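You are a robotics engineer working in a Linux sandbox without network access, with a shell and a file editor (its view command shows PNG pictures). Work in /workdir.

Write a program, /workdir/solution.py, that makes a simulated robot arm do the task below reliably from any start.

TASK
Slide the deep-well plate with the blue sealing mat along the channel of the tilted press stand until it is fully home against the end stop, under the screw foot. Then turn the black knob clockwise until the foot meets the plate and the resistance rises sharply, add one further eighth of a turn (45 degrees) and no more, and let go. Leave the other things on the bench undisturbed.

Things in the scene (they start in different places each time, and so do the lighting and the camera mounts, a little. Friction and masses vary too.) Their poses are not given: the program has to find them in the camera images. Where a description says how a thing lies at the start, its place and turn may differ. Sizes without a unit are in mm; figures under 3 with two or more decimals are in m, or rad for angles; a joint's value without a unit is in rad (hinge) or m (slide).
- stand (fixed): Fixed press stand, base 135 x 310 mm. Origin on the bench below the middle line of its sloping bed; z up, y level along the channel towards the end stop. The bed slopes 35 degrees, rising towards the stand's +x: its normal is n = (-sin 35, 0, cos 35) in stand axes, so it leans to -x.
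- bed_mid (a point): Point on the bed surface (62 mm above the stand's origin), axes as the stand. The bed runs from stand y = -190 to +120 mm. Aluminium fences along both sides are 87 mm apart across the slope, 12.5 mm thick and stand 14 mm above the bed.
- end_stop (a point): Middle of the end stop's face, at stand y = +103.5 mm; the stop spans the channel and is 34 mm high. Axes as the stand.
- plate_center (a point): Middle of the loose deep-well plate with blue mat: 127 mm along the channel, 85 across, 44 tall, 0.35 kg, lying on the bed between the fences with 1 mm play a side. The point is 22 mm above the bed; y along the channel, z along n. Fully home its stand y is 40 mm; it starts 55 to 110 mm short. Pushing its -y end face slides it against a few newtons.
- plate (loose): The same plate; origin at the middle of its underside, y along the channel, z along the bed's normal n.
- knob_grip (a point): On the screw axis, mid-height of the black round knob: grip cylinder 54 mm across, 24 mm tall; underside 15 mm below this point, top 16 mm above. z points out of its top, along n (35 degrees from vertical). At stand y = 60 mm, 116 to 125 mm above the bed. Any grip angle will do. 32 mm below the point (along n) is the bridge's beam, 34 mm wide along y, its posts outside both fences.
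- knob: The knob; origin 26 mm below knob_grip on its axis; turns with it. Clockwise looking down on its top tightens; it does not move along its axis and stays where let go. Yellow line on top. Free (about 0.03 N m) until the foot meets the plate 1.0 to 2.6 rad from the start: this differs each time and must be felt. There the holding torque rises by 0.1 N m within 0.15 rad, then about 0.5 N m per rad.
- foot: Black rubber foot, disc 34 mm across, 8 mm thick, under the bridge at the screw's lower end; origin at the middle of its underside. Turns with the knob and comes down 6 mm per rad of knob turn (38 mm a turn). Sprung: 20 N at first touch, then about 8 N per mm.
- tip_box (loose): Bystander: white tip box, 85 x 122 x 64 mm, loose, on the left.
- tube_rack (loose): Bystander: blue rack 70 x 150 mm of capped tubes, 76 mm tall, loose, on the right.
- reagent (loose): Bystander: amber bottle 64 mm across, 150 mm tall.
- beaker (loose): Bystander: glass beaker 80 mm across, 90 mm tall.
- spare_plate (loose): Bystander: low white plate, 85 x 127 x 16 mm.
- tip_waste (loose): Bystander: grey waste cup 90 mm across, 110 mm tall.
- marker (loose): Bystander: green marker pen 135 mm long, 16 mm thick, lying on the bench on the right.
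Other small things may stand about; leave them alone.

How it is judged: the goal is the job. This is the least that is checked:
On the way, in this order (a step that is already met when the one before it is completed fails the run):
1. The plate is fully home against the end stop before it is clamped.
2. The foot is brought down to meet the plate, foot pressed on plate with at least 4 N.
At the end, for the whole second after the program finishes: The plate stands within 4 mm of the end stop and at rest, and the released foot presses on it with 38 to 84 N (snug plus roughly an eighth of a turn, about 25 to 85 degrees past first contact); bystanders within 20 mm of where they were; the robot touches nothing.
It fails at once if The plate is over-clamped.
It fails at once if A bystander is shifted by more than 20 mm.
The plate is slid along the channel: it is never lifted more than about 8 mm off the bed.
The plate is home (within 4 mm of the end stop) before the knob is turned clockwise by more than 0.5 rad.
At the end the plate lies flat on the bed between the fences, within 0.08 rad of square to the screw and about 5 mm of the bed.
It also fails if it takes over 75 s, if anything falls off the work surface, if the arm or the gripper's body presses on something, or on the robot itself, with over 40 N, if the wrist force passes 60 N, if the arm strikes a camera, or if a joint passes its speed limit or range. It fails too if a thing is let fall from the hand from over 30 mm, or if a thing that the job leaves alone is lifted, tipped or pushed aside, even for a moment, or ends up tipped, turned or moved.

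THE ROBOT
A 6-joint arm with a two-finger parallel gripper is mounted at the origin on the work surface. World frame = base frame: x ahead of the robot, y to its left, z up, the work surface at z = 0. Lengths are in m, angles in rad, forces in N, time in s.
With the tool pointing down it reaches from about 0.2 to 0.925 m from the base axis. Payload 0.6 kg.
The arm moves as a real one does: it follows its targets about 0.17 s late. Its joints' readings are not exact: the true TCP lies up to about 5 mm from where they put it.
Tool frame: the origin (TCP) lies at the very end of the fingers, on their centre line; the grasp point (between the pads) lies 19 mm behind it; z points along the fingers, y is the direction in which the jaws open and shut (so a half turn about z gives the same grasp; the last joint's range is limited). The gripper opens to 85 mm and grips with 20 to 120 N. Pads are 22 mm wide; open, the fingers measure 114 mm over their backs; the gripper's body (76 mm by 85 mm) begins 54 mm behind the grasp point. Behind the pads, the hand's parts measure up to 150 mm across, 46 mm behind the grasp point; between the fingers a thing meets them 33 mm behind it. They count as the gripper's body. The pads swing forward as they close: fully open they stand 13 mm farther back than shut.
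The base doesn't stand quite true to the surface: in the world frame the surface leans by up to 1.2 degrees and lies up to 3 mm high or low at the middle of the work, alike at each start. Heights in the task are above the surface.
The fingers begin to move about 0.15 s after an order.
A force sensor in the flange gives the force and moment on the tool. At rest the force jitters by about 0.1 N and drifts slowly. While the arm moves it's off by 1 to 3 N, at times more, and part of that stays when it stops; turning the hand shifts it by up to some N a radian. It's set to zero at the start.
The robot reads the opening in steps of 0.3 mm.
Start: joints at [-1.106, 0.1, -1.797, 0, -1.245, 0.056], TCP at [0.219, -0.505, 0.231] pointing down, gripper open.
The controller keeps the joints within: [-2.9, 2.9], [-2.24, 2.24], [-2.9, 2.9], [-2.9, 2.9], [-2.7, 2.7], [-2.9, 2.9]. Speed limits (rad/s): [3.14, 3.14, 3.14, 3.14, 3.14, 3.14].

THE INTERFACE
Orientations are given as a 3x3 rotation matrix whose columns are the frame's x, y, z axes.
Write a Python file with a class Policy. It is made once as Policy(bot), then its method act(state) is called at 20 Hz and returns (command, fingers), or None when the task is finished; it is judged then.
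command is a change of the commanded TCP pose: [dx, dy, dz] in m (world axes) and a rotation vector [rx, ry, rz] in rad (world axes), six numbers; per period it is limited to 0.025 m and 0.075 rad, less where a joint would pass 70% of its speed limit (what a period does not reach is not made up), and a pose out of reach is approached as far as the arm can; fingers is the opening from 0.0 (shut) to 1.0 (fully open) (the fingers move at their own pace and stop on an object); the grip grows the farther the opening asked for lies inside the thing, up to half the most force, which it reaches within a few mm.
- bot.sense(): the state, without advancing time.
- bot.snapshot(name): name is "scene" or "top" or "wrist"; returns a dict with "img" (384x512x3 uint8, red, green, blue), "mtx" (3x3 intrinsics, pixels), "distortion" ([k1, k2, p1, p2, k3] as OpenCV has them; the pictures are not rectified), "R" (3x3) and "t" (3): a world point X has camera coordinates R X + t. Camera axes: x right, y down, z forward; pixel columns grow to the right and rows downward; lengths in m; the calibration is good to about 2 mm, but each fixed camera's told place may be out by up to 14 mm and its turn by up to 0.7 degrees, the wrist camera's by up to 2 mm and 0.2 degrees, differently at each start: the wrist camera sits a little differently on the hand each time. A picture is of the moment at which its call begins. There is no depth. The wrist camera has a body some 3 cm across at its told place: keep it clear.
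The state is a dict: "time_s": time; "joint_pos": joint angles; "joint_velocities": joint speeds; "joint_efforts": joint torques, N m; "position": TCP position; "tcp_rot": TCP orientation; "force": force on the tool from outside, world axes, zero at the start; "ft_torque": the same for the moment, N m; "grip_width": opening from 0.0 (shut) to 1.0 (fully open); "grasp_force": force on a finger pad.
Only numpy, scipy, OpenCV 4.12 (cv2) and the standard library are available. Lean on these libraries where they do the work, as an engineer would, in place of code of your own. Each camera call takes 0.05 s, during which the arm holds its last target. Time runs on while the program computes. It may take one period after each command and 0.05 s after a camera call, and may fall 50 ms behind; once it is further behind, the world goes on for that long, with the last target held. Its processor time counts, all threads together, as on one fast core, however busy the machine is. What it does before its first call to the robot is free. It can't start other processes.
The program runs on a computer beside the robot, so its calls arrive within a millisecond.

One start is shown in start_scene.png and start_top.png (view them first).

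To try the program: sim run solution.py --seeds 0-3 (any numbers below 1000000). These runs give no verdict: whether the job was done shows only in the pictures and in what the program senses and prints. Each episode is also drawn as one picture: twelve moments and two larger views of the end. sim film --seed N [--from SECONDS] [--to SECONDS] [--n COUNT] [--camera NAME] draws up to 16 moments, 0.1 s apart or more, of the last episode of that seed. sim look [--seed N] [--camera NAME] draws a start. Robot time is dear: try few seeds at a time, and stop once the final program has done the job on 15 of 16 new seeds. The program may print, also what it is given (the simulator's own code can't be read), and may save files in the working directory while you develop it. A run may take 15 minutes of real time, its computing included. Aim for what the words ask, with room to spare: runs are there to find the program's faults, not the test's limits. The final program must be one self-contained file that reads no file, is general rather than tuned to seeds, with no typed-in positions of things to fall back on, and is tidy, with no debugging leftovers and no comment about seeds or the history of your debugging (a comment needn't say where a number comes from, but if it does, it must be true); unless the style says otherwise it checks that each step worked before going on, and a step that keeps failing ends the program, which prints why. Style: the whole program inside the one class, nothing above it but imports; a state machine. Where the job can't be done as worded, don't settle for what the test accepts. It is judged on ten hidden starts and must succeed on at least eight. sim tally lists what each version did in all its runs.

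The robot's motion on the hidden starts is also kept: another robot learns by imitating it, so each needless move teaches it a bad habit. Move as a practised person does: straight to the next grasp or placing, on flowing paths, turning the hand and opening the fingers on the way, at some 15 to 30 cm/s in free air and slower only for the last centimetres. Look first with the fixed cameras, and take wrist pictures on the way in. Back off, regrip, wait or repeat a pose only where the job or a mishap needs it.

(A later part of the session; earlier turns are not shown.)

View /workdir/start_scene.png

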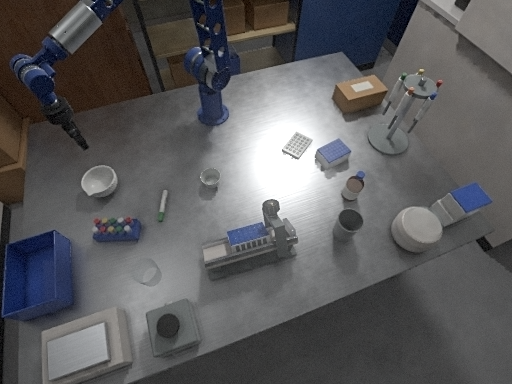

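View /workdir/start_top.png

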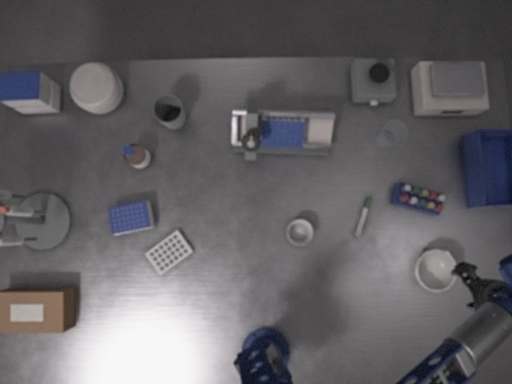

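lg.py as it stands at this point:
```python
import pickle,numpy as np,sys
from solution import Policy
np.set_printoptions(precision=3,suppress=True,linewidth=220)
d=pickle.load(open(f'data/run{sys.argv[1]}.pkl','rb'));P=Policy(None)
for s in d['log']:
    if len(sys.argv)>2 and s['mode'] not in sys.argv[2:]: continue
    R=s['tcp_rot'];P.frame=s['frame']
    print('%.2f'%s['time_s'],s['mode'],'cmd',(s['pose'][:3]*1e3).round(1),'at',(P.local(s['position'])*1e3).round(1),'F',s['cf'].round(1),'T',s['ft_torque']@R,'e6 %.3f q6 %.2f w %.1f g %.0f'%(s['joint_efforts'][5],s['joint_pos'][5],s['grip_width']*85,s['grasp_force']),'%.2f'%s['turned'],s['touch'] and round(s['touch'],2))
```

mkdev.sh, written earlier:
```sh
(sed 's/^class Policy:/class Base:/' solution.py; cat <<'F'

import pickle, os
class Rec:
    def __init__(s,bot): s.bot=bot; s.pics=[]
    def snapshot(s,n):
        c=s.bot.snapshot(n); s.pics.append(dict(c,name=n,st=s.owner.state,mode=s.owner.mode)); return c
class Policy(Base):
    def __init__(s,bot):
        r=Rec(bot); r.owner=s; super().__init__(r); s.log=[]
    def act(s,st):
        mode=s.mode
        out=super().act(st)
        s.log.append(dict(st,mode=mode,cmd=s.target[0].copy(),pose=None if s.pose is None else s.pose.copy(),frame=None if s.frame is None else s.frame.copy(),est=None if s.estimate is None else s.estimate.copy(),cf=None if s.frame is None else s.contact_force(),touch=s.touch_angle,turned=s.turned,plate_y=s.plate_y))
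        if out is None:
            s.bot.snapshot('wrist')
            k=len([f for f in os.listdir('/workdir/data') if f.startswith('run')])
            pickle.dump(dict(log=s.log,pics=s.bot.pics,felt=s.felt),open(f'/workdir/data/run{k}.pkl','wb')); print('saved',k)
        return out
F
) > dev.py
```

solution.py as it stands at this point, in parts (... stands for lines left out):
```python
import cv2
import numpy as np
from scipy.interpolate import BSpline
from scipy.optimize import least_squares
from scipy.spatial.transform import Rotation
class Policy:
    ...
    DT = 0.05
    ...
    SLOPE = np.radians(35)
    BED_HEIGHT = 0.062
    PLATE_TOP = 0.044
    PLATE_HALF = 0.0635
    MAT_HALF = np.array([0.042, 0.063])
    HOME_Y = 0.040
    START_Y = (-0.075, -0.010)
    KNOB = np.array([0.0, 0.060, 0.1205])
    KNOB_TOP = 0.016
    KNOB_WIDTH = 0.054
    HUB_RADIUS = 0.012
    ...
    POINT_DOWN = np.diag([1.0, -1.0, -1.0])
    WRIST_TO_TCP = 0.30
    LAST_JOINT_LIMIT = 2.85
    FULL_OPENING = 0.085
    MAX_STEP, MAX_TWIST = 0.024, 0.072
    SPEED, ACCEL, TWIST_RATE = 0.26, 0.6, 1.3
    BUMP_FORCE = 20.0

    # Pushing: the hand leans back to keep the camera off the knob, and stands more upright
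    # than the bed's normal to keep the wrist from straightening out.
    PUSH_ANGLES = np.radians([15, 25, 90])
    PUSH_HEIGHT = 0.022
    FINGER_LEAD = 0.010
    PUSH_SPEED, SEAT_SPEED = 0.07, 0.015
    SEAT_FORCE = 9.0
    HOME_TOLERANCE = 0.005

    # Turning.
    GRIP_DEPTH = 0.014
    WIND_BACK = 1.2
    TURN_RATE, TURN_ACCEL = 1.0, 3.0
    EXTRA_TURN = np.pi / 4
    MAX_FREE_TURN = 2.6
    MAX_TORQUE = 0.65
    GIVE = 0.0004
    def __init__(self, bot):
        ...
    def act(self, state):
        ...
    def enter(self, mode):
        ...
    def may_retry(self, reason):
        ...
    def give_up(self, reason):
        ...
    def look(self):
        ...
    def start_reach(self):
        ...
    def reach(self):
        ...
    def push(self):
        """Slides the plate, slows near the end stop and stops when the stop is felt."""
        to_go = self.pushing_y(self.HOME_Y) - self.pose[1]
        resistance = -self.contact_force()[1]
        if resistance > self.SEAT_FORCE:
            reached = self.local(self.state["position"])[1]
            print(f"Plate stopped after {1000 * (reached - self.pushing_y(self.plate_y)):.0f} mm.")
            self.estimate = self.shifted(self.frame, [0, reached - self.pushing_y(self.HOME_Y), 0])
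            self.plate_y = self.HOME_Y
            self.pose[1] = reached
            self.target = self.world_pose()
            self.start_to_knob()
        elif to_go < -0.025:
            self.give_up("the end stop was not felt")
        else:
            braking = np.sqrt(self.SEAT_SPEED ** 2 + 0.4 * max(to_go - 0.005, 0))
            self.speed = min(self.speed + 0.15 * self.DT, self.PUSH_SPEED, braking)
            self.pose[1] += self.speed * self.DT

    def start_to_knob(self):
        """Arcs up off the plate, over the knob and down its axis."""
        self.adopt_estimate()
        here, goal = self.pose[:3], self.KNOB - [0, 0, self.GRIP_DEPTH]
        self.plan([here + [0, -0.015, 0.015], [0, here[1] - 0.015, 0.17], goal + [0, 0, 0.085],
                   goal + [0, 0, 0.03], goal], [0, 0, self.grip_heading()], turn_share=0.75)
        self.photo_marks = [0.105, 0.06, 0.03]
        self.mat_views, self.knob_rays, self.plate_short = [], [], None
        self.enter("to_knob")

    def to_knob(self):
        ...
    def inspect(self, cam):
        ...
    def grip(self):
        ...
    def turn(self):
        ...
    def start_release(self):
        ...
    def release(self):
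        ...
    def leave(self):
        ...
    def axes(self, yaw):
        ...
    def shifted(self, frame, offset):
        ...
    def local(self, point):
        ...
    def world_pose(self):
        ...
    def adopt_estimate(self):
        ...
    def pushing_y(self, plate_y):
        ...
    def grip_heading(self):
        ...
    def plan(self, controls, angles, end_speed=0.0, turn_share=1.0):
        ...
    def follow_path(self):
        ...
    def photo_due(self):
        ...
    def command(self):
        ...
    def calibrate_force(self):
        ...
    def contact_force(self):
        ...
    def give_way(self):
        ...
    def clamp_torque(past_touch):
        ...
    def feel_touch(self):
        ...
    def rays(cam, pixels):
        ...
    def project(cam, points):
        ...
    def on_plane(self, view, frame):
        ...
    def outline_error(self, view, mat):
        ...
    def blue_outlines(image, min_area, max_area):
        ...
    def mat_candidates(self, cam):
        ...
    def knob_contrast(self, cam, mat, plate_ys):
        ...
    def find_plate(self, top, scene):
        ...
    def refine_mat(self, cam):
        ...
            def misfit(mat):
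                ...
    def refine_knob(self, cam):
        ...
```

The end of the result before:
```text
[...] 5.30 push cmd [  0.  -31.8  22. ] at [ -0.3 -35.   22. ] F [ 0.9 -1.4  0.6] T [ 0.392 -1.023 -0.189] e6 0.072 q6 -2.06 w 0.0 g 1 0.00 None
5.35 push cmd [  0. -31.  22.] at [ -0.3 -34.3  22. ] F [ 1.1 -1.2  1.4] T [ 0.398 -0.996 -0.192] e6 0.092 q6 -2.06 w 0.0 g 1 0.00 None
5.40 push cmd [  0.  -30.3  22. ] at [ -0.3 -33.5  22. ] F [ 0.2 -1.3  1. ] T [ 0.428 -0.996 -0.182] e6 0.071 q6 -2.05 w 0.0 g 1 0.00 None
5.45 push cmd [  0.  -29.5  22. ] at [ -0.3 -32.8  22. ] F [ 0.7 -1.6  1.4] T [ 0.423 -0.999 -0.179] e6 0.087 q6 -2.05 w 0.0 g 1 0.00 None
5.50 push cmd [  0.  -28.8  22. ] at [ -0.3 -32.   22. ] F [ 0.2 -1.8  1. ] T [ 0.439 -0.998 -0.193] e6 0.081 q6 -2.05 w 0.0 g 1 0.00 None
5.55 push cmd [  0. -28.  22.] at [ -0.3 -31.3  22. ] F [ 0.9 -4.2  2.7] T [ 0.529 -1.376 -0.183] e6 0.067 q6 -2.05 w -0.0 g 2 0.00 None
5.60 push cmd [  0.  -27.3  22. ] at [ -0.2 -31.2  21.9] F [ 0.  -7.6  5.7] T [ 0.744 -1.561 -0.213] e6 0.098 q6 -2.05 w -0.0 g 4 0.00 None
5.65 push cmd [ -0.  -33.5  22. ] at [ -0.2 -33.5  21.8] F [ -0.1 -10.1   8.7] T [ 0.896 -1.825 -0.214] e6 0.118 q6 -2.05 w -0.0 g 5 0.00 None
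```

```bash
cd /workdir; python3 lg.py 0 to_knob | head -70 | cut -c1-170
```

View /workdir/pics/film_13_0.png

```text
5.70 to_knob cmd [ -0.  -34.3  22.9] at [ -0.2 -33.4  21.8] F [ -0.4 -12.3  11. ] T [ 1.053 -2.009 -0.231] e6 0.094 q6 -2.04 w -0.0 g 6 0.00 None
5.75 to_knob cmd [ -0.  -35.9  25. ] at [ -0.2 -33.4  21.8] F [ -0.1 -13.6  12.4] T [ 1.151 -2.07  -0.216] e6 0.144 q6 -2.04 w -0.0 g 7 0.00 None
5.80 to_knob cmd [ -0.  -37.8  28.6] at [ -0.2 -33.4  21.8] F [ -1.  -12.5  11.1] T [ 1.223 -2.045 -0.229] e6 0.111 q6 -2.04 w -0.0 g 6 0.00 None
5.85 to_knob cmd [ -0.  -39.9  33.8] at [ -0.1 -33.6  22. ] F [-0.8 -7.2  2. ] T [ 0.78  -1.893 -0.207] e6 -0.077 q6 -2.04 w -0.0 g 4 0.00 None
5.90 to_knob cmd [ -0.  -41.7  40.6] at [ -0.1 -33.9  22.8] F [ 0.5 -2.5 -2.7] T [ 0.344 -1.42  -0.177] e6 -0.086 q6 -2.04 w 0.0 g 1 0.00 None
5.95 to_knob cmd [ -0.  -43.1  49. ] at [ -0.5 -34.1  25.2] F [ 1.   0.3 -1.9] T [ 0.414 -0.941 -0.174] e6 -0.081 q6 -2.05 w 0.0 g 0 0.00 None
6.00 to_knob cmd [ -0.  -44.1  58.9] at [ -1.  -34.8  29.1] F [ 1.   1.4 -1.5] T [ 0.461 -0.86  -0.18 ] e6 -0.080 q6 -2.05 w 0.0 g 0 0.00 None
6.05 to_knob cmd [ -0.  -44.4  70.3] at [ -1.1 -36.1  34.4] F [ 0.2  0.4 -1.3] T [ 0.48  -0.857 -0.191] e6 0.064 q6 -2.05 w 0.0 g 0 0.00 None
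6.10 to_knob cmd [ -0.  -43.9  83. ] at [ -1.1 -37.4  41.2] F [ 0.6  1.1 -1.1] T [ 0.496 -0.838 -0.176] e6 0.079 q6 -2.05 w 0.0 g 0 0.00 None
6.15 to_knob cmd [ -0.  -42.7  95.5] at [ -1.2 -38.5  49.5] F [ 0.3  0.5 -1. ] T [ 0.515 -0.839 -0.192] e6 0.070 q6 -2.04 w 0.0 g 0 0.00 None
6.20 to_knob cmd [ -0.  -40.8 107.6] at [ -1.3 -39.1  59.3] F [ 0.3  0.2 -0.9] T [ 0.526 -0.82  -0.19 ] e6 0.096 q6 -2.02 w 0.0 g 0 0.00 None
6.25 to_knob cmd [ -0.  -38.2 119.1] at [ -1.3 -39.2  70.2] F [-0.3 -0.2 -0.4] T [ 0.554 -0.807 -0.203] e6 0.102 q6 -2.01 w 5.9 g 0 0.00 None
6.30 to_knob cmd [ -0.  -34.8 130. ] at [ -1.2 -38.6  81.9] F [-0.5 -1.  -0.4] T [ 0.586 -0.774 -0.178] e6 0.114 q6 -1.98 w 13.4 g 0 0.00 None
6.35 to_knob cmd [ -0.  -30.5 140.2] at [ -1.1 -37.3  93.9] F [ 0.3 -0.2  0.1] T [ 0.604 -0.756 -0.185] e6 0.088 q6 -1.95 w 20.8 g 0 0.00 None
6.40 to_knob cmd [ -0.  -25.1 149.5] at [ -1.  -35.3 105.6] F [-0.5 -0.  -0.9] T [ 0.614 -0.736 -0.204] e6 0.124 q6 -1.92 w 28.2 g 0 0.00 None
6.45 to_knob cmd [ -0.  -18.8 157.7] at [ -0.8 -32.6 117. ] F [-0.2  0.4 -0.6] T [ 0.648 -0.698 -0.176] e6 0.078 q6 -1.89 w 35.7 g 0 0.00 None
6.50 to_knob cmd [ -0.  -11.6 164.7] at [ -0.6 -29.2 127.8] F [-0.9 -0.5 -0.3] T [ 0.657 -0.674 -0.197] e6 0.096 q6 -1.85 w 43.1 g 0 0.00 None
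6.55 to_knob cmd [ -0.   -3.8 170.2] at [ -0.6 -24.9 137.8] F [-0.8 -1.2 -0.1] T [ 0.679 -0.644 -0.189] e6 0.073 q6 -1.80 w 50.3 g 0 0.00 None
6.60 to_knob cmd [ -0.    4.5 174.4] at [ -0.7 -19.7 147. ] F [-0.2 -0.9 -0.4] T [ 0.674 -0.648 -0.19 ] e6 0.106 q6 -1.76 w 57.8 g 0 0.00 None
6.65 to_knob cmd [ -0.   12.9 177.1] at [ -1.7 -13.2 155.1] F [ 0.6 -0.3 -1.1] T [ 0.697 -0.61  -0.195] e6 0.116 q6 -1.71 w 65.0 g 0 0.00 None
6.75 to_knob cmd [ -0.   21.3 178.3] at [ -2.1   0.1 167.2] F [0.5 0.2 0.1] T [ 0.687 -0.532 -0.2  ] e6 0.104 q6 -1.63 w 78.6 g 0 0.00 None
6.80 to_knob cmd [ -0.   29.5 178.1] at [ -2.6   6.2 171. ] F [-0.3 -0.3 -0.1] T [ 0.712 -0.514 -0.188] e6 0.093 q6 -1.59 w 84.2 g 0 0.00 None
6.85 to_knob cmd [ -0.   37.1 176.3] at [ -2.7  12.3 173.8] F [ 1.4 -0.  -0.4] T [ 0.713 -0.519 -0.194] e6 0.091 q6 -1.56 w 85.0 g 0 0.00 None
6.90 to_knob cmd [  0.   43.7 173.1] at [ -2.6  18.7 175.8] F [ 0.5 -0.7  1.4] T [ 0.734 -0.5   -0.19 ] e6 0.091 q6 -1.52 w 85.0 g 0 0.00 None
6.95 to_knob cmd [  0.   49.  168.4] at [ -2.4  25.5 176.8] F [ 0.1 -0.2  0.7] T [ 0.741 -0.464 -0.197] e6 0.096 q6 -1.48 w 85.0 g 0 0.00 None
7.00 to_knob cmd [  0.   52.7 162.9] at [ -1.9  32.7 176.2] F [0.2 0.3 0.3] T [ 0.718 -0.428 -0.205] e6 0.080 q6 -1.45 w 85.0 g 0 0.00 None
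7.10 to_knob cmd [  0.   55.3 157.1] at [ -1.2  45.2 172.1] F [0.6 1.1 0.2] T [ 0.69  -0.352 -0.197] e6 0.086 q6 -1.39 w 85.0 g 0 0.00 None
7.15 to_knob cmd [  0.   56.9 151.4] at [ -1.5  49.7 169.4] F [0.6 0.6 0.5] T [ 0.703 -0.348 -0.207] e6 0.089 q6 -1.37 w 85.0 g 0 0.00 None
7.20 to_knob cmd [  0.   58.1 146. ] at [ -1.3  53.2 166.1] F [-0.1  0.6  0.3] T [ 0.719 -0.315 -0.195] e6 0.088 q6 -1.35 w 85.0 g 0 0.00 None
7.25 to_knob cmd [  0.   58.8 140.8] at [ -1.   56.  161.9] F [-0.5  0.4 -0.3] T [ 0.708 -0.297 -0.191] e6 0.065 q6 -1.34 w 85.0 g 0 0.00 None
7.30 to_knob cmd [  0.   59.3 136. ] at [ -0.9  58.4 156.9] F [ 0.   0.2 -0.2] T [ 0.702 -0.3   -0.2  ] e6 0.061 q6 -1.32 w 85.0 g 0 0.00 None
7.40 to_knob cmd [  0.   59.6 131.5] at [ -1.2  61.5 147.2] F [0.4 0.6 0.2] T [ 0.687 -0.257 -0.204] e6 0.082 q6 -1.30 w 85.0 g 0 0.00 None
7.45 to_knob cmd [  0.   59.8 127.4] at [ -1.4  62.3 143.3] F [ 0.   0.7 -0.1] T [ 0.702 -0.242 -0.169] e6 0.084 q6 -1.29 w 85.0 g 0 0.00 None
7.50 to_knob cmd [  0.   59.9 123.7] at [ -1.3  63.  139.7] F [0.4 0.3 0.2] T [ 0.691 -0.252 -0.186] e6 0.072 q6 -1.28 w 85.0 g 0 0.00 None
7.55 to_knob cmd [  0.   59.9 120.3] at [ -1.1  63.9 136. ] F [ 0.3  0.9 -0. ] T [ 0.693 -0.218 -0.188] e6 0.081 q6 -1.28 w 85.0 g 0 0.00 None
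7.60 to_knob cmd [  0.   60.  117.3] at [ -0.8  64.4 132.2] F [ 0.1  0.6 -0.3] T [ 0.688 -0.24  -0.188] e6 0.075 q6 -1.27 w 85.0 g 0 0.00 None
7.65 to_knob cmd [  0.   60.  114.7] at [ -0.7  64.6 128.3] F [0.  0.1 0.1] T [ 0.693 -0.245 -0.175] e6 0.100 q6 -1.27 w 85.0 g 0 0.00 None
7.70 to_knob cmd [  0.   60.  112.4] at [ -0.5  64.5 124.7] F [-0.1  0.6 -0.3] T [ 0.678 -0.235 -0.182] e6 0.096 q6 -1.26 w 85.0 g 0 0.00 None
7.75 to_knob cmd [  0.   60.  110.5] at [ -0.4  64.4 121.3] F [-0.2  0.5  0. ] T [ 0.681 -0.246 -0.184] e6 0.077 q6 -1.26 w 85.0 g 0 0.00 None
7.80 to_knob cmd [  0.  60. 109.] at [ -0.3  64.2 118.2] F [ 0.3  0.9 -0.2] T [ 0.695 -0.238 -0.18 ] e6 0.083 q6 -1.25 w 85.0 g 0 0.00 None
7.85 to_knob cmd [  0.   60.  107.8] at [ -0.2  64.  115.5] F [ 0.4  0.5 -0.2] T [ 0.696 -0.254 -0.19 ] e6 0.072 q6 -1.25 w 85.0 g 0 0.00 None
7.90 to_knob cmd [  0.   60.  107.1] at [ -0.2  63.9 113.2] F [0.1 0.9 0. ] T [ 0.691 -0.238 -0.185] e6 0.084 q6 -1.24 w 85.0 g 0 0.00 None
7.95 to_knob cmd [  0.   60.  106.5] at [ -0.1  63.7 111.3] F [ 0.1  0.6 -0. ] T [ 0.696 -0.239 -0.186] e6 0.074 q6 -1.24 w 85.0 g 0 0.00 None
8.00 to_knob cmd [  0.   60.  106.5] at [ -0.1  63.7 109.7] F [0.  0.4 0.1] T [ 0.7   -0.24  -0.185] e6 0.055 q6 -1.24 w 85.0 g 0 0.00 None
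8.05 to_knob cmd [  0.   60.  106.5] at [ -0.   63.6 108.5] F [ 0.1  1.  -0.4] T [ 0.695 -0.235 -0.168] e6 0.074 q6 -1.24 w 85.0 g 0 0.00 None
8.10 to_knob cmd [  0.   60.  106.5] at [  0.   63.6 107.7] F [ 0.6  1.  -0. ] T [ 0.687 -0.229 -0.179] e6 0.094 q6 -1.24 w 85.0 g 0 0.00 None
8.15 to_knob cmd [  0.   60.  106.5] at [  0.   63.6 107.2] F [0.2 0.7 0.1] T [ 0.703 -0.242 -0.184] e6 0.074 q6 -1.24 w 85.0 g 0 0.00 None
8.20 to_knob cmd [  0.   60.  106.5] at [  0.1  63.7 106.9] F [ 0.3  0.5 -0.2] T [ 0.7   -0.239 -0.182] e6 0.067 q6 -1.24 w 85.0 g 0 0.00 None
8.25 to_knob cmd [  0.   60.  106.5] at [  0.1  63.7 106.8] F [0.4 0.3 0.3] T [ 0.715 -0.24  -0.187] e6 0.068 q6 -1.24 w 85.0 g 0 0.00 None
8.30 to_knob cmd [  0.   60.  106.5] at [  0.1  63.8 106.8] F [ 0.3  0.5 -0.2] T [ 0.695 -0.237 -0.188] e6 0.082 q6 -1.24 w 85.0 g 0 0.00 None
8.35 to_knob cmd [  0.   60.  106.5] at [  0.2  63.8 106.7] F [0.3 0.2 0.5] T [ 0.703 -0.226 -0.182] e6 0.090 q6 -1.24 w 85.0 g 0 0.00 None
8.40 to_knob cmd [  0.   60.  106.5] at [  0.2  63.8 106.7] F [0.2 0.2 0. ] T [ 0.698 -0.241 -0.196] e6 0.061 q6 -1.24 w 85.0 g 0 0.00 None
8.45 to_knob cmd [  0.   60.  106.5] at [  0.1  63.8 106.7] F [0.4 0.6 0.3] T [ 0.7   -0.237 -0.18 ] e6 0.085 q6 -1.24 w 85.0 g 0 0.00 None
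8.50 to_knob cmd [  0.   60.  106.5] at [  0.1  63.8 106.7] F [ 0.4  0.6 -0.1] T [ 0.69  -0.258 -0.184] e6 0.071 q6 -1.24 w 85.0 g 0 0.00 None
8.55 to_knob cmd [  0.   60.  106.5] at [  0.1  63.8 106.6] F [-0.   0.4  0.1] T [ 0.705 -0.256 -0.186] e6 0.068 q6 -1.24 w 85.0 g 0 0.00 None
8.60 to_knob cmd [  0.   60.  106.5] at [  0.1  63.8 106.6] F [0.3 0.4 0.2] T [ 0.698 -0.25  -0.189] e6 0.105 q6 -1.24 w 85.0 g 0 0.00 None
8.65 to_knob cmd [  0.   60.  106.5] at [  0.1  63.8 106.6] F [ 0.3  0.2 -0.1] T [ 0.697 -0.239 -0.176] e6 0.068 q6 -1.24 w 85.0 g 0 0.00 None
8.70 to_knob cmd [  0.   60.  106.5] at [  0.   63.8 106.6] F [ 0.3  0.5 -0. ] T [ 0.693 -0.252 -0.188] e6 0.085 q6 -1.24 w 85.0 g 0 0.00 None
8.75 to_knob cmd [  0.   60.  106.5] at [  0.   63.8 106.6] F [0.  0.3 0. ] T [ 0.689 -0.238 -0.196] e6 0.085 q6 -1.24 w 85.0 g 0 0.00 None
8.80 to_knob cmd [  0.   60.  106.5] at [  0.   63.8 106.5] F [0.4 0.3 0.1] T [ 0.692 -0.24  -0.185] e6 0.088 q6 -1.24 w 85.0 g 0 0.00 None
8.85 to_knob cmd [  0.   60.  106.5] at [  0.   63.8 106.5] F [ 0.3  0.4 -0.1] T [ 0.711 -0.234 -0.186] e6 0.083 q6 -1.24 w 85.0 g 0 0.00 None
8.90 to_knob cmd [  0.   60.  106.5] at [  0.   63.8 106.5] F [-0.   0.4  0.1] T [ 0.701 -0.239 -0.175] e6 0.059 q6 -1.24 w 85.0 g 0 0.00 None
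8.95 to_knob cmd [  0.   60.  106.5] at [  0.   63.8 106.5] F [0.1 0.5 0.3] T [ 0.696 -0.236 -0.181] e6 0.088 q6 -1.24 w 85.0 g 0 0.00 None
9.00 to_knob cmd [  0.   60.  106.5] at [  0.   63.8 106.5] F [0.1 0.4 0.1] T [ 0.692 -0.245 -0.186] e6 0.091 q6 -1.24 w 85.0 g 0 0.00 None
9.05 to_knob cmd [  0.   60.  106.5] at [  0.   63.8 106.5] F [ 0.2  0.2 -0. ] T [ 0.688 -0.245 -0.198] e6 0.086 q6 -1.24 w 85.0 g 0 0.00 None
9.10 to_knob cmd [  0.   60.  106.5] at [  0.   63.8 106.5] F [0.2 0.7 0.2] T [ 0.698 -0.24  -0.196] e6 0.067 q6 -1.24 w 85.0 g 0 0.00 None
9.15 to_knob cmd [  0.   60.  106.5] at [  0.   63.8 106.5] F [0.2 0.3 0.1] T [ 0.692 -0.242 -0.191] e6 0.045 q6 -1.24 w 85.0 g 0 0.00 None
9.20 to_knob cmd [  0.   60.  106.5] at [  0.   63.8 106.5] F [0.2 0.4 0. ] T [ 0.695 -0.25  -0.183] e6 0.062 q6 -1.24 w 85.0 g 0 0.00 None
9.25 to_knob cmd [  0.   60.  106.5] at [  0.   63.8 106.5] F [0.2 0.4 0.3] T [ 0.695 -0.233 -0.182] e6 0.076 q6 -1.24 w 85.0 g 0 0.00 None
9.30 to_knob cmd [  0.   60.  106.5] at [  0.   63.8 106.5] F [0.3 0.3 0.1] T [ 0.708 -0.241 -0.18 ] e6 0.084 q6 -1.24 w 85.0 g 0 0.00 None
Exception ignored on flushing sys.stdout:
BrokenPipeError: [Errno 32] Broken pipe
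```

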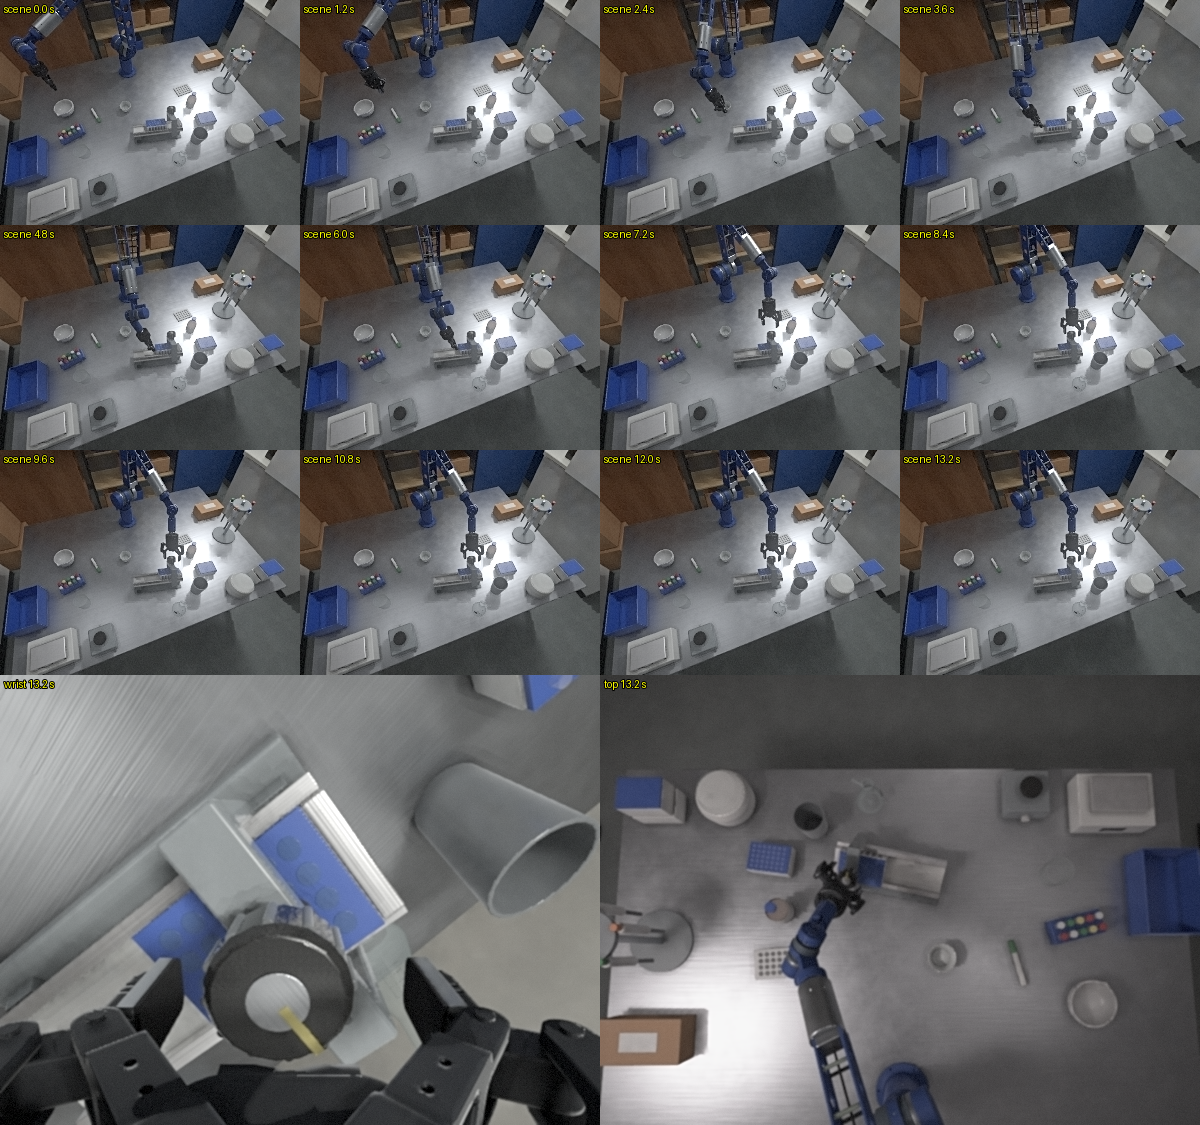

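```bash
cd /workdir; python3 - <<'E'
s=open('solution.py').read()
s=s.replace('''            self.pose[1] = reached
            self.target = self.world_pose()
''','')
s=s.replace('''        """Arcs up off the plate, over the knob and down its axis."""
        self.adopt_estimate()
''','''        """Takes the load off the plate, then arcs up, over the knob and down its axis."""
        self.adopt_estimate()
        self.pose[1] = self.pushing_y(self.HOME_Y) - 0.001
''')
s=s.replace("here + [0, -0.015, 0.015], [0, here[1] - 0.015, 0.17]","here + [0, -0.015, 0.008], [0, here[1] - 0.012, 0.17]")
s=s.replace("SEAT_FORCE = 9.0","SEAT_FORCE = 8.0")
open('solution.py','w').write(s)
E
bash mkdev.sh; sim run dev.py --seeds 0-0; python3 lg.py 1 grip turn release leave
```

```text
seed 0: ran (14.3 s)
  peaks (forces smoothed over 0.04 s; joint_speed as a share of its limit): {'wrist_N': 21.82, 'joint_speed': 0.42}
  printed:
    Plate stopped after 86 mm.
    Plate seen 0.6 mm short of home.
    Foot met the plate at 1.80 rad; turned 44 degrees more, to 0.58 N m.
    saved 1
seed 0 drawn, picture: /workdir/pics/film_14_0.png
1 run
8.10 grip cmd [  0.   60.  106.5] at [ -0.   59.8 107.7] F [0.5 0.3 0. ] T [ 0.687 -0.229 -0.179] e6 0.094 q6 -1.25 w 85.0 g 0 0.00 None
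8.15 grip cmd [  0.   60.  106.5] at [  0.   59.8 107.2] F [ 0.1 -0.   0.2] T [ 0.703 -0.242 -0.184] e6 0.074 q6 -1.24 w 85.0 g 0 0.00 None
8.20 grip cmd [  0.   60.  106.5] at [  0.   59.9 106.9] F [ 0.2 -0.3 -0.1] T [ 0.7   -0.239 -0.182] e6 0.067 q6 -1.24 w 85.0 g 0 0.00 None
8.25 grip cmd [  0.   60.  106.5] at [  0.1  59.9 106.8] F [ 0.3 -0.5  0.3] T [ 0.715 -0.239 -0.187] e6 0.068 q6 -1.24 w 79.3 g 0 0.00 None
8.30 grip cmd [  0.   60.  106.5] at [  0.1  60.  106.8] F [ 0.2 -0.2 -0.2] T [ 0.696 -0.236 -0.188] e6 0.082 q6 -1.24 w 72.9 g 0 0.00 None
8.35 grip cmd [  0.   60.  106.5] at [  0.2  60.  106.7] F [ 0.3 -0.5  0.6] T [ 0.705 -0.224 -0.181] e6 0.090 q6 -1.24 w 66.0 g 0 0.00 None
8.40 grip cmd [  0.   60.  106.5] at [  0.2  60.  106.7] F [ 0.1 -0.5  0.1] T [ 0.701 -0.238 -0.196] e6 0.061 q6 -1.24 w 58.8 g 0 0.00 None
8.45 grip cmd [ -0.2  59.9 107. ] at [ -0.9  58.3 106.7] F [-12.   -4.6  40.2] T [ 2.633  1.132 -0.208] e6 0.084 q6 -1.24 w 51.9 g 59 0.00 None
8.50 turn cmd [ -0.3  59.8 107.4] at [ -1.   58.4 106.9] F [-6.2 -6.1 16.9] T [ 2.316  0.045 -0.201] e6 0.062 q6 -1.24 w 51.9 g 60 0.01 None
8.55 turn cmd [ -0.5  59.6 107.7] at [ -1.   58.4 106.9] F [-6.  -6.1 16. ] T [ 2.186 -0.014 -0.199] e6 0.098 q6 -1.24 w 51.9 g 60 0.02 None
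8.60 turn cmd [ -0.5  59.5 107.9] at [ -1.   58.4 107. ] F [-4.6 -5.3 11.7] T [ 1.909 -0.07  -0.23 ] e6 0.158 q6 -1.24 w 51.9 g 60 0.05 None
8.65 turn cmd [ -0.6  59.4 108. ] at [ -1.   58.3 107. ] F [-3.2 -5.1  6.7] T [ 1.646 -0.215 -0.215] e6 0.123 q6 -1.24 w 51.9 g 61 0.08 None
8.70 turn cmd [ -0.6  59.3 108.1] at [ -1.   58.3 107. ] F [-1.8 -4.2  3.1] T [ 1.435 -0.383 -0.226] e6 0.143 q6 -1.23 w 51.9 g 62 0.11 None
8.75 turn cmd [ -0.7  59.3 108.1] at [ -1.1  58.3 107.1] F [-1.2 -3.2  0.5] T [ 1.295 -0.403 -0.234] e6 0.146 q6 -1.21 w 51.9 g 62 0.16 None
8.80 turn cmd [ -0.7  59.2 108.1] at [ -1.1  58.2 107.1] F [-0.8 -2.8 -1.1] T [ 1.208 -0.419 -0.225] e6 0.153 q6 -1.19 w 51.9 g 62 0.21 None
8.85 turn cmd [ -0.7  59.2 108.1] at [ -1.2  58.2 107.1] F [-1.4 -2.4 -1.5] T [ 1.189 -0.41  -0.228] e6 0.151 q6 -1.16 w 51.6 g 63 0.26 None
8.90 turn cmd [ -0.7  59.1 108. ] at [ -1.3  58.1 107.1] F [-1.1 -3.  -1.7] T [ 1.174 -0.434 -0.221] e6 0.128 q6 -1.12 w 51.6 g 63 0.31 None
8.95 turn cmd [ -0.8  59.  108. ] at [ -1.3  58.  107.1] F [-1.9 -3.2 -0.6] T [ 1.211 -0.43  -0.231] e6 0.158 q6 -1.08 w 51.6 g 63 0.36 None
9.00 turn cmd [ -0.8  59.  108. ] at [ -1.4  57.9 107.1] F [-1.2 -3.1  0.1] T [ 1.263 -0.448 -0.237] e6 0.161 q6 -1.04 w 51.6 g 63 0.41 None
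9.05 turn cmd [ -0.8  58.9 108. ] at [ -1.5  57.8 107.1] F [-1.9 -3.4  0.4] T [ 1.323 -0.461 -0.25 ] e6 0.157 q6 -0.99 w 51.6 g 63 0.46 None
9.10 turn cmd [ -0.9  58.9 108. ] at [ -1.7  57.7 107.1] F [-2.1 -2.7  0.7] T [ 1.384 -0.479 -0.25 ] e6 0.139 q6 -0.94 w 51.6 g 63 0.51 None
9.15 turn cmd [ -0.9  58.8 108.1] at [ -1.8  57.7 107.1] F [-1.5 -2.6  1. ] T [ 1.423 -0.494 -0.246] e6 0.119 q6 -0.89 w 51.6 g 63 0.56 None
9.20 turn cmd [ -0.9  58.7 108.1] at [ -1.9  57.6 107.1] F [-2.  -3.2  0.9] T [ 1.475 -0.534 -0.242] e6 0.136 q6 -0.84 w 51.6 g 63 0.61 None
9.25 turn cmd [ -1.   58.7 108.1] at [ -2.   57.5 107.1] F [-2.1 -2.6  1.6] T [ 1.533 -0.525 -0.242] e6 0.152 q6 -0.79 w 51.6 g 63 0.66 None
9.30 turn cmd [ -1.   58.6 108.1] at [ -2.2  57.5 107.1] F [-2.6 -2.7  1.3] T [ 1.59  -0.529 -0.24 ] e6 0.161 q6 -0.74 w 51.6 g 63 0.71 None
9.35 turn cmd [ -1.1  58.6 108.2] at [ -2.3  57.4 107.1] F [-2.4 -2.1  1.2] T [ 1.638 -0.506 -0.245] e6 0.144 q6 -0.69 w 51.6 g 63 0.76 None
9.40 turn cmd [ -1.2  58.6 108.2] at [ -2.5  57.4 107.1] F [-3.1 -2.4  2.6] T [ 1.722 -0.51  -0.244] e6 0.174 q6 -0.64 w 51.6 g 63 0.81 None
9.45 turn cmd [ -1.2  58.5 108.3] at [ -2.6  57.3 107.1] F [-3.  -1.7  2.5] T [ 1.81  -0.497 -0.246] e6 0.130 q6 -0.59 w 51.6 g 63 0.86 None
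9.50 turn cmd [ -1.3  58.5 108.3] at [ -2.7  57.3 107.1] F [-3.9 -1.5  2.5] T [ 1.898 -0.489 -0.252] e6 0.169 q6 -0.54 w 51.6 g 63 0.91 None
9.55 turn cmd [ -1.4  58.5 108.4] at [ -2.9  57.2 107.1] F [-3.9 -1.1  2.4] T [ 1.983 -0.469 -0.241] e6 0.162 q6 -0.49 w 51.6 g 63 0.96 None
9.60 turn cmd [ -1.4  58.4 108.4] at [ -3.   57.2 107.1] F [-2.9 -1.2  2.8] T [ 2.082 -0.466 -0.259] e6 0.147 q6 -0.44 w 51.6 g 63 1.01 None
9.65 turn cmd [ -1.5  58.4 108.5] at [ -3.2  57.2 107.1] F [-3.8 -1.2  2.7] T [ 2.189 -0.445 -0.262] e6 0.148 q6 -0.39 w 51.6 g 63 1.06 None
9.70 turn cmd [ -1.6  58.4 108.5] at [ -3.4  57.2 107.1] F [-4.3 -0.3  2. ] T [ 2.24  -0.466 -0.246] e6 0.135 q6 -0.34 w 51.6 g 63 1.11 None
9.75 turn cmd [ -1.7  58.4 108.6] at [ -3.5  57.2 107.1] F [-4.4 -0.7  1.9] T [ 2.305 -0.5   -0.258] e6 0.149 q6 -0.29 w 51.6 g 63 1.16 None
9.80 turn cmd [ -1.8  58.4 108.6] at [ -3.7  57.3 107.1] F [-4.2  0.2  1.6] T [ 2.359 -0.52  -0.248] e6 0.169 q6 -0.24 w 51.6 g 63 1.21 None
9.85 turn cmd [ -1.8  58.4 108.6] at [ -3.8  57.3 107.1] F [-3.9  0.1  1.7] T [ 2.408 -0.554 -0.24 ] e6 0.169 q6 -0.19 w 51.6 g 63 1.26 None
9.90 turn cmd [ -1.9  58.4 108.6] at [ -4.   57.3 107.1] F [-4.9  0.3  1.2] T [ 2.471 -0.602 -0.258] e6 0.180 q6 -0.14 w 51.6 g 63 1.31 None
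9.95 turn cmd [ -2.   58.4 108.7] at [ -4.1  57.4 107.1] F [-4.5  0.2  0.8] T [ 2.531 -0.647 -0.237] e6 0.143 q6 -0.09 w 51.6 g 63 1.36 None
10.00 turn cmd [ -2.1  58.4 108.7] at [ -4.3  57.4 107.1] F [-4.6  0.5  0.2] T [ 2.585 -0.694 -0.238] e6 0.167 q6 -0.04 w 51.6 g 63 1.41 None
10.05 turn cmd [ -2.2  58.4 108.7] at [ -4.4  57.5 107.1] F [-4.7  0.7  0.3] T [ 2.658 -0.733 -0.247] e6 0.197 q6 0.01 w 51.6 g 63 1.46 None
10.10 turn cmd [ -2.3  58.4 108.7] at [ -4.5  57.5 107.1] F [-3.8  0.1  0.3] T [ 2.696 -0.782 -0.218] e6 0.161 q6 0.06 w 51.6 g 63 1.51 None
10.15 turn cmd [ -2.4  58.5 108.7] at [ -4.7  57.6 107.1] F [-4.6  0.6 -0.1] T [ 2.757 -0.837 -0.231] e6 0.192 q6 0.11 w 51.6 g 63 1.56 None
10.20 turn cmd [ -2.5  58.5 108.7] at [ -4.8  57.7 107.1] F [-5.1  0.   0.1] T [ 2.81  -0.91  -0.233] e6 0.202 q6 0.16 w 51.6 g 63 1.61 None
10.25 turn cmd [ -2.6  58.4 108.7] at [ -4.9  57.8 107.1] F [-5.1 -0.1  0.9] T [ 2.863 -0.962 -0.232] e6 0.191 q6 0.21 w 51.6 g 63 1.66 None
10.30 turn cmd [ -2.7  58.4 108.7] at [ -5.1  57.9 107.1] F [-4.1 -0.5  0.3] T [ 2.885 -0.989 -0.219] e6 0.190 q6 0.26 w 51.6 g 63 1.71 None
10.35 turn cmd [ -2.8  58.4 108.7] at [ -5.2  58.  107.1] F [-4.7 -0.9 -0.4] T [ 2.931 -1.059 -0.219] e6 0.175 q6 0.31 w 51.6 g 63 1.76 None
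10.40 turn cmd [ -2.9  58.4 108.7] at [ -5.3  58.1 107.1] F [-4.8  0.2 -0. ] T [ 2.941 -1.104 -0.221] e6 0.184 q6 0.36 w 51.6 g 63 1.81 None
10.45 turn cmd [ -3.   58.4 108.7] at [ -5.4  58.2 107.1] F [-5.2  0.4 -0.8] T [ 2.982 -1.142 -0.207] e6 0.181 q6 0.41 w 51.6 g 63 1.86 None
10.50 turn cmd [ -3.   58.4 108.7] at [ -5.5  58.4 107.1] F [-4.2 -0.3 -0.3] T [ 2.983 -1.188 -0.203] e6 0.202 q6 0.46 w 51.6 g 63 1.91 None
10.55 turn cmd [ -3.1  58.4 108.6] at [ -5.6  58.5 107.1] F [-4.2 -0.1 -0.9] T [ 3.003 -1.214 -0.207] e6 0.185 q6 0.51 w 51.6 g 63 1.96 None
10.60 turn cmd [ -3.2  58.4 108.6] at [ -5.7  58.6 107.1] F [-4.  -0.3 -1.2] T [ 2.997 -1.251 -0.195] e6 0.169 q6 0.56 w 51.6 g 62 2.01 None
10.65 turn cmd [ -3.3  58.4 108.6] at [ -5.7  58.7 107.1] F [-4.1 -0.4 -1.2] T [ 2.996 -1.284 -0.183] e6 0.183 q6 0.61 w 51.6 g 62 2.06 None
10.70 turn cmd [ -3.4  58.4 108.6] at [ -5.8  58.9 107.1] F [-4.2 -0.4  0.2] T [ 3.037 -1.398 -0.255] e6 0.221 q6 0.66 w 51.6 g 63 2.11 None
10.75 turn cmd [ -3.5  58.4 108.6] at [ -5.9  59.  107.2] F [-5.6 -0.9  0.2] T [ 3.126 -1.492 -0.466] e6 0.452 q6 0.71 w 51.6 g 63 2.16 1.89
10.80 turn cmd [ -3.6  58.4 108.6] at [ -5.9  59.2 107.2] F [-5.7 -1.3  0. ] T [ 3.074 -1.503 -0.484] e6 0.475 q6 0.76 w 51.6 g 63 2.21 1.86
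10.85 turn cmd [ -3.7  58.3 108.6] at [ -6.   59.3 107.2] F [-5.9 -0.8 -0.9] T [ 3.075 -1.501 -0.498] e6 0.522 q6 0.81 w 51.6 g 63 2.26 1.85
10.90 turn cmd [ -3.8  58.3 108.6] at [ -6.   59.4 107.2] F [-5.  -0.4 -1.5] T [ 3.056 -1.534 -0.525] e6 0.553 q6 0.86 w 51.6 g 63 2.31 1.84
10.95 turn cmd [ -3.9  58.3 108.5] at [ -6.   59.6 107.2] F [-5.1 -0.5 -2. ] T [ 3.044 -1.533 -0.553] e6 0.579 q6 0.91 w 51.6 g 63 2.36 1.83
11.00 turn cmd [ -4.   58.3 108.5] at [ -6.   59.7 107.2] F [-5.6 -0.1 -2.4] T [ 3.026 -1.553 -0.567] e6 0.600 q6 0.96 w 51.6 g 63 2.40 1.82
11.05 turn cmd [ -4.1  58.3 108.4] at [ -6.1  59.9 107.3] F [-5.   0.3 -2.2] T [ 2.995 -1.553 -0.597] e6 0.625 q6 1.01 w 51.6 g 63 2.44 1.81
11.10 turn cmd [ -4.2  58.3 108.4] at [ -6.1  60.  107.3] F [-5.6 -0.8 -2.4] T [ 2.977 -1.58  -0.611] e6 0.621 q6 1.06 w 51.6 g 63 2.47 1.8
11.15 turn cmd [ -4.4  58.3 108.3] at [ -6.1  60.2 107.3] F [-6.3  0.1 -2.3] T [ 2.953 -1.585 -0.633] e6 0.682 q6 1.10 w 51.6 g 63 2.50 1.8
11.20 turn cmd [ -4.5  58.3 108.3] at [ -6.1  60.3 107.3] F [-6.3  0.5 -2.1] T [ 2.907 -1.604 -0.656] e6 0.686 q6 1.14 w 51.6 g 63 2.53 1.8
11.25 turn cmd [ -4.6  58.3 108.3] at [ -6.   60.4 107.3] F [-5.6  0.2 -2.1] T [ 2.877 -1.583 -0.679] e6 0.706 q6 1.18 w 51.6 g 63 2.55 1.8
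11.30 turn cmd [ -4.7  58.3 108.2] at [ -6.   60.5 107.3] F [-5.5 -0.2 -1.9] T [ 2.823 -1.563 -0.696] e6 0.732 q6 1.22 w 51.6 g 63 2.56 1.8
11.35 turn cmd [ -4.8  58.3 108.2] at [ -6.   60.6 107.3] F [-5.7  0.2 -2. ] T [ 2.814 -1.548 -0.703] e6 0.699 q6 1.25 w 51.6 g 63 2.58 1.8
11.40 turn cmd [ -4.9  58.3 108.1] at [ -6.   60.7 107.3] F [-5.2 -0.1 -2.2] T [ 2.765 -1.505 -0.714] e6 0.744 q6 1.27 w 51.6 g 63 2.59 1.8
11.45 turn cmd [ -5.   58.3 108.1] at [ -6.   60.7 107.3] F [-5.4  0.1 -2.7] T [ 2.74  -1.501 -0.737] e6 0.775 q6 1.30 w 51.6 g 63 2.59 1.8
11.50 turn cmd [ -5.2  58.3 108. ] at [ -6.   60.8 107.3] F [-5.5  0.2 -2.8] T [ 2.711 -1.47  -0.721] e6 0.770 q6 1.31 w 51.6 g 63 2.59 1.8
11.55 turn cmd [ -5.3  58.4 108. ] at [ -6.   60.8 107.3] F [-5.   1.3 -3.3] T [ 2.839 -1.511 -0.73 ] e6 0.766 q6 1.33 w 51.6 g 63 2.59 1.8
11.60 turn cmd [ -5.4  58.4 107.9] at [ -6.   60.8 107.3] F [-5.3  2.  -4.8] T [ 3.047 -1.546 -0.755] e6 0.766 q6 1.34 w 51.6 g 63 2.59 1.8
11.65 turn cmd [ -5.5  58.5 107.7] at [ -6.   60.8 107.4] F [-4.9  3.6 -6.7] T [ 3.318 -1.571 -0.744] e6 0.779 q6 1.34 w 51.6 g 63 2.59 1.8
11.70 release cmd [ -5.5  58.5 107.7] at [ -5.9  60.8 107.4] F [-5.3  4.4 -8.6] T [ 3.542 -1.576 -0.757] e6 0.784 q6 1.35 w 51.6 g 64 2.59 1.8
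11.75 release cmd [ -5.5  58.5 107.7] at [ -5.9  60.8 107.4] F [-4.9  5.  -9.8] T [ 3.727 -1.625 -0.758] e6 0.792 q6 1.35 w 51.6 g 64 2.59 1.8
11.80 release cmd [ -5.5  58.5 107.7] at [ -5.9  60.8 107.4] F [ -4.6   5.4 -10. ] T [ 3.728 -1.579 -0.768] e6 0.829 q6 1.35 w 51.6 g 64 2.59 1.8
11.85 release cmd [ -5.5  58.5 107.7] at [ -6.   58.5 107.6] F [ 0.8 -0.8  0.2] T [-0.185 -0.596 -0.073] e6 0.081 q6 1.35 w 57.5 g 0 2.59 1.8
11.90 release cmd [ -5.5  58.5 107.7] at [ -5.8  56.6 107.8] F [ 0.7 -0.9 -0.8] T [-0.22  -0.598 -0.051] e6 0.077 q6 1.35 w 64.7 g 0 2.59 1.8
11.95 leave cmd [ -5.5  58.5 108.7] at [ -5.2  56.8 107.9] F [ 0.7 -0.3 -1.2] T [-0.176 -0.609 -0.042] e6 0.064 q6 1.35 w 71.6 g 0 2.59 1.8
12.00 leave cmd [ -5.5  58.5 111. ] at [ -4.9  57.2 107.9] F [ 0.3 -0.4 -0.7] T [-0.201 -0.609 -0.046] e6 0.016 q6 1.35 w 78.3 g 0 2.59 1.8
12.05 leave cmd [ -5.5  58.5 114.8] at [ -4.8  57.2 108.1] F [-0.2 -0.5 -0.7] T [-0.197 -0.625 -0.053] e6 -0.105 q6 1.35 w 84.2 g 0 2.59 1.8
12.10 leave cmd [ -5.5  58.5 119.9] at [ -4.5  57.3 108.6] F [ 0.  -0.6 -1.2] T [-0.186 -0.622 -0.043] e6 -0.082 q6 1.35 w 85.0 g 0 2.59 1.8
12.15 leave cmd [ -5.5  58.5 125.8] at [ -4.3  57.3 110. ] F [ 0.6 -0.4 -1.5] T [-0.194 -0.612 -0.046] e6 -0.090 q6 1.35 w 85.0 g 0 2.59 1.8
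12.20 leave cmd [ -5.5  58.5 131.4] at [ -4.3  57.2 112.5] F [ 0.7 -0.6 -1. ] T [-0.192 -0.61  -0.056] e6 -0.097 q6 1.35 w 85.0 g 0 2.59 1.8
12.25 leave cmd [ -5.5  58.5 136.6] at [ -4.5  57.2 116.2] F [ 0.2  0.2 -1.1] T [-0.2   -0.624 -0.052] e6 -0.069 q6 1.34 w 85.0 g 0 2.59 1.8
12.30 leave cmd [ -5.5  58.5 141.5] at [ -4.6  57.4 120.8] F [-0.3 -0.3 -1.2] T [-0.199 -0.627 -0.041] e6 -0.078 q6 1.33 w 85.0 g 0 2.59 1.8
12.35 leave cmd [ -5.5  58.5 146. ] at [ -4.6  57.6 126. ] F [ 0.4 -0.1 -1.3] T [-0.195 -0.622 -0.049] e6 -0.098 q6 1.33 w 85.0 g 0 2.59 1.8
12.40 leave cmd [ -5.5  58.5 150.1] at [ -4.6  57.9 131.2] F [-0.6 -0.3 -0.8] T [-0.201 -0.625 -0.061] e6 -0.090 q6 1.32 w 85.0 g 0 2.59 1.8
12.45 leave cmd [ -5.5  58.5 153.9] at [ -4.5  58.1 136.4] F [-0.  -0.6  0. ] T [-0.208 -0.627 -0.049] e6 -0.072 q6 1.32 w 85.0 g 0 2.59 1.8
12.50 leave cmd [ -5.5  58.5 157.4] at [ -4.6  58.3 141.2] F [ 0.4  0.1 -0.8] T [-0.196 -0.605 -0.062] e6 -0.089 q6 1.31 w 85.0 g 0 2.59 1.8
12.55 leave cmd [ -5.5  58.5 160.5] at [ -4.7  58.5 145.7] F [ 0.5 -0.1 -0.3] T [-0.193 -0.606 -0.047] e6 -0.069 q6 1.30 w 85.0 g 0 2.59 1.8
12.60 leave cmd [ -5.5  58.5 163.3] at [ -4.8  58.6 149.8] F [ 0.8  0.1 -0.8] T [-0.196 -0.606 -0.055] e6 -0.071 q6 1.30 w 85.0 g 0 2.59 1.8
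12.65 leave cmd [ -5.5  58.5 165.7] at [ -4.9  58.6 153.6] F [ 0.5 -0.3 -0.7] T [-0.194 -0.624 -0.047] e6 -0.098 q6 1.30 w 85.0 g 0 2.59 1.8
12.70 leave cmd [ -5.5  58.5 167.7] at [ -5.1  58.6 157. ] F [ 0.4 -0.7 -0.9] T [-0.199 -0.608 -0.042] e6 -0.089 q6 1.29 w 85.0 g 0 2.59 1.8
12.75 leave cmd [ -5.5  58.5 169.4] at [ -5.2  58.6 160. ] F [ 0.1 -0.7 -0. ] T [-0.189 -0.604 -0.043] e6 -0.077 q6 1.29 w 85.0 g 0 2.59 1.8
12.80 leave cmd [ -5.5  58.5 170.8] at [ -5.2  58.6 162.7] F [ 0.2 -0.1 -0.7] T [-0.199 -0.621 -0.052] e6 -0.080 q6 1.28 w 85.0 g 0 2.59 1.8
12.85 leave cmd [ -5.5  58.5 171.8] at [ -5.3  58.6 165. ] F [ 0.1 -0.6 -0.5] T [-0.185 -0.605 -0.046] e6 -0.075 q6 1.28 w 85.0 g 0 2.59 1.8
12.90 leave cmd [ -5.5  58.5 172.4] at [ -5.3  58.6 167.1] F [ 0.2 -0.4 -0.7] T [-0.209 -0.619 -0.053] e6 -0.084 q6 1.28 w 85.0 g 0 2.59 1.8
12.95 leave cmd [ -5.5  58.5 172.7] at [ -5.4  58.6 168.7] F [ 0.3 -0.9 -0.7] T [-0.203 -0.62  -0.06 ] e6 -0.093 q6 1.28 w 85.0 g 0 2.59 1.8
```

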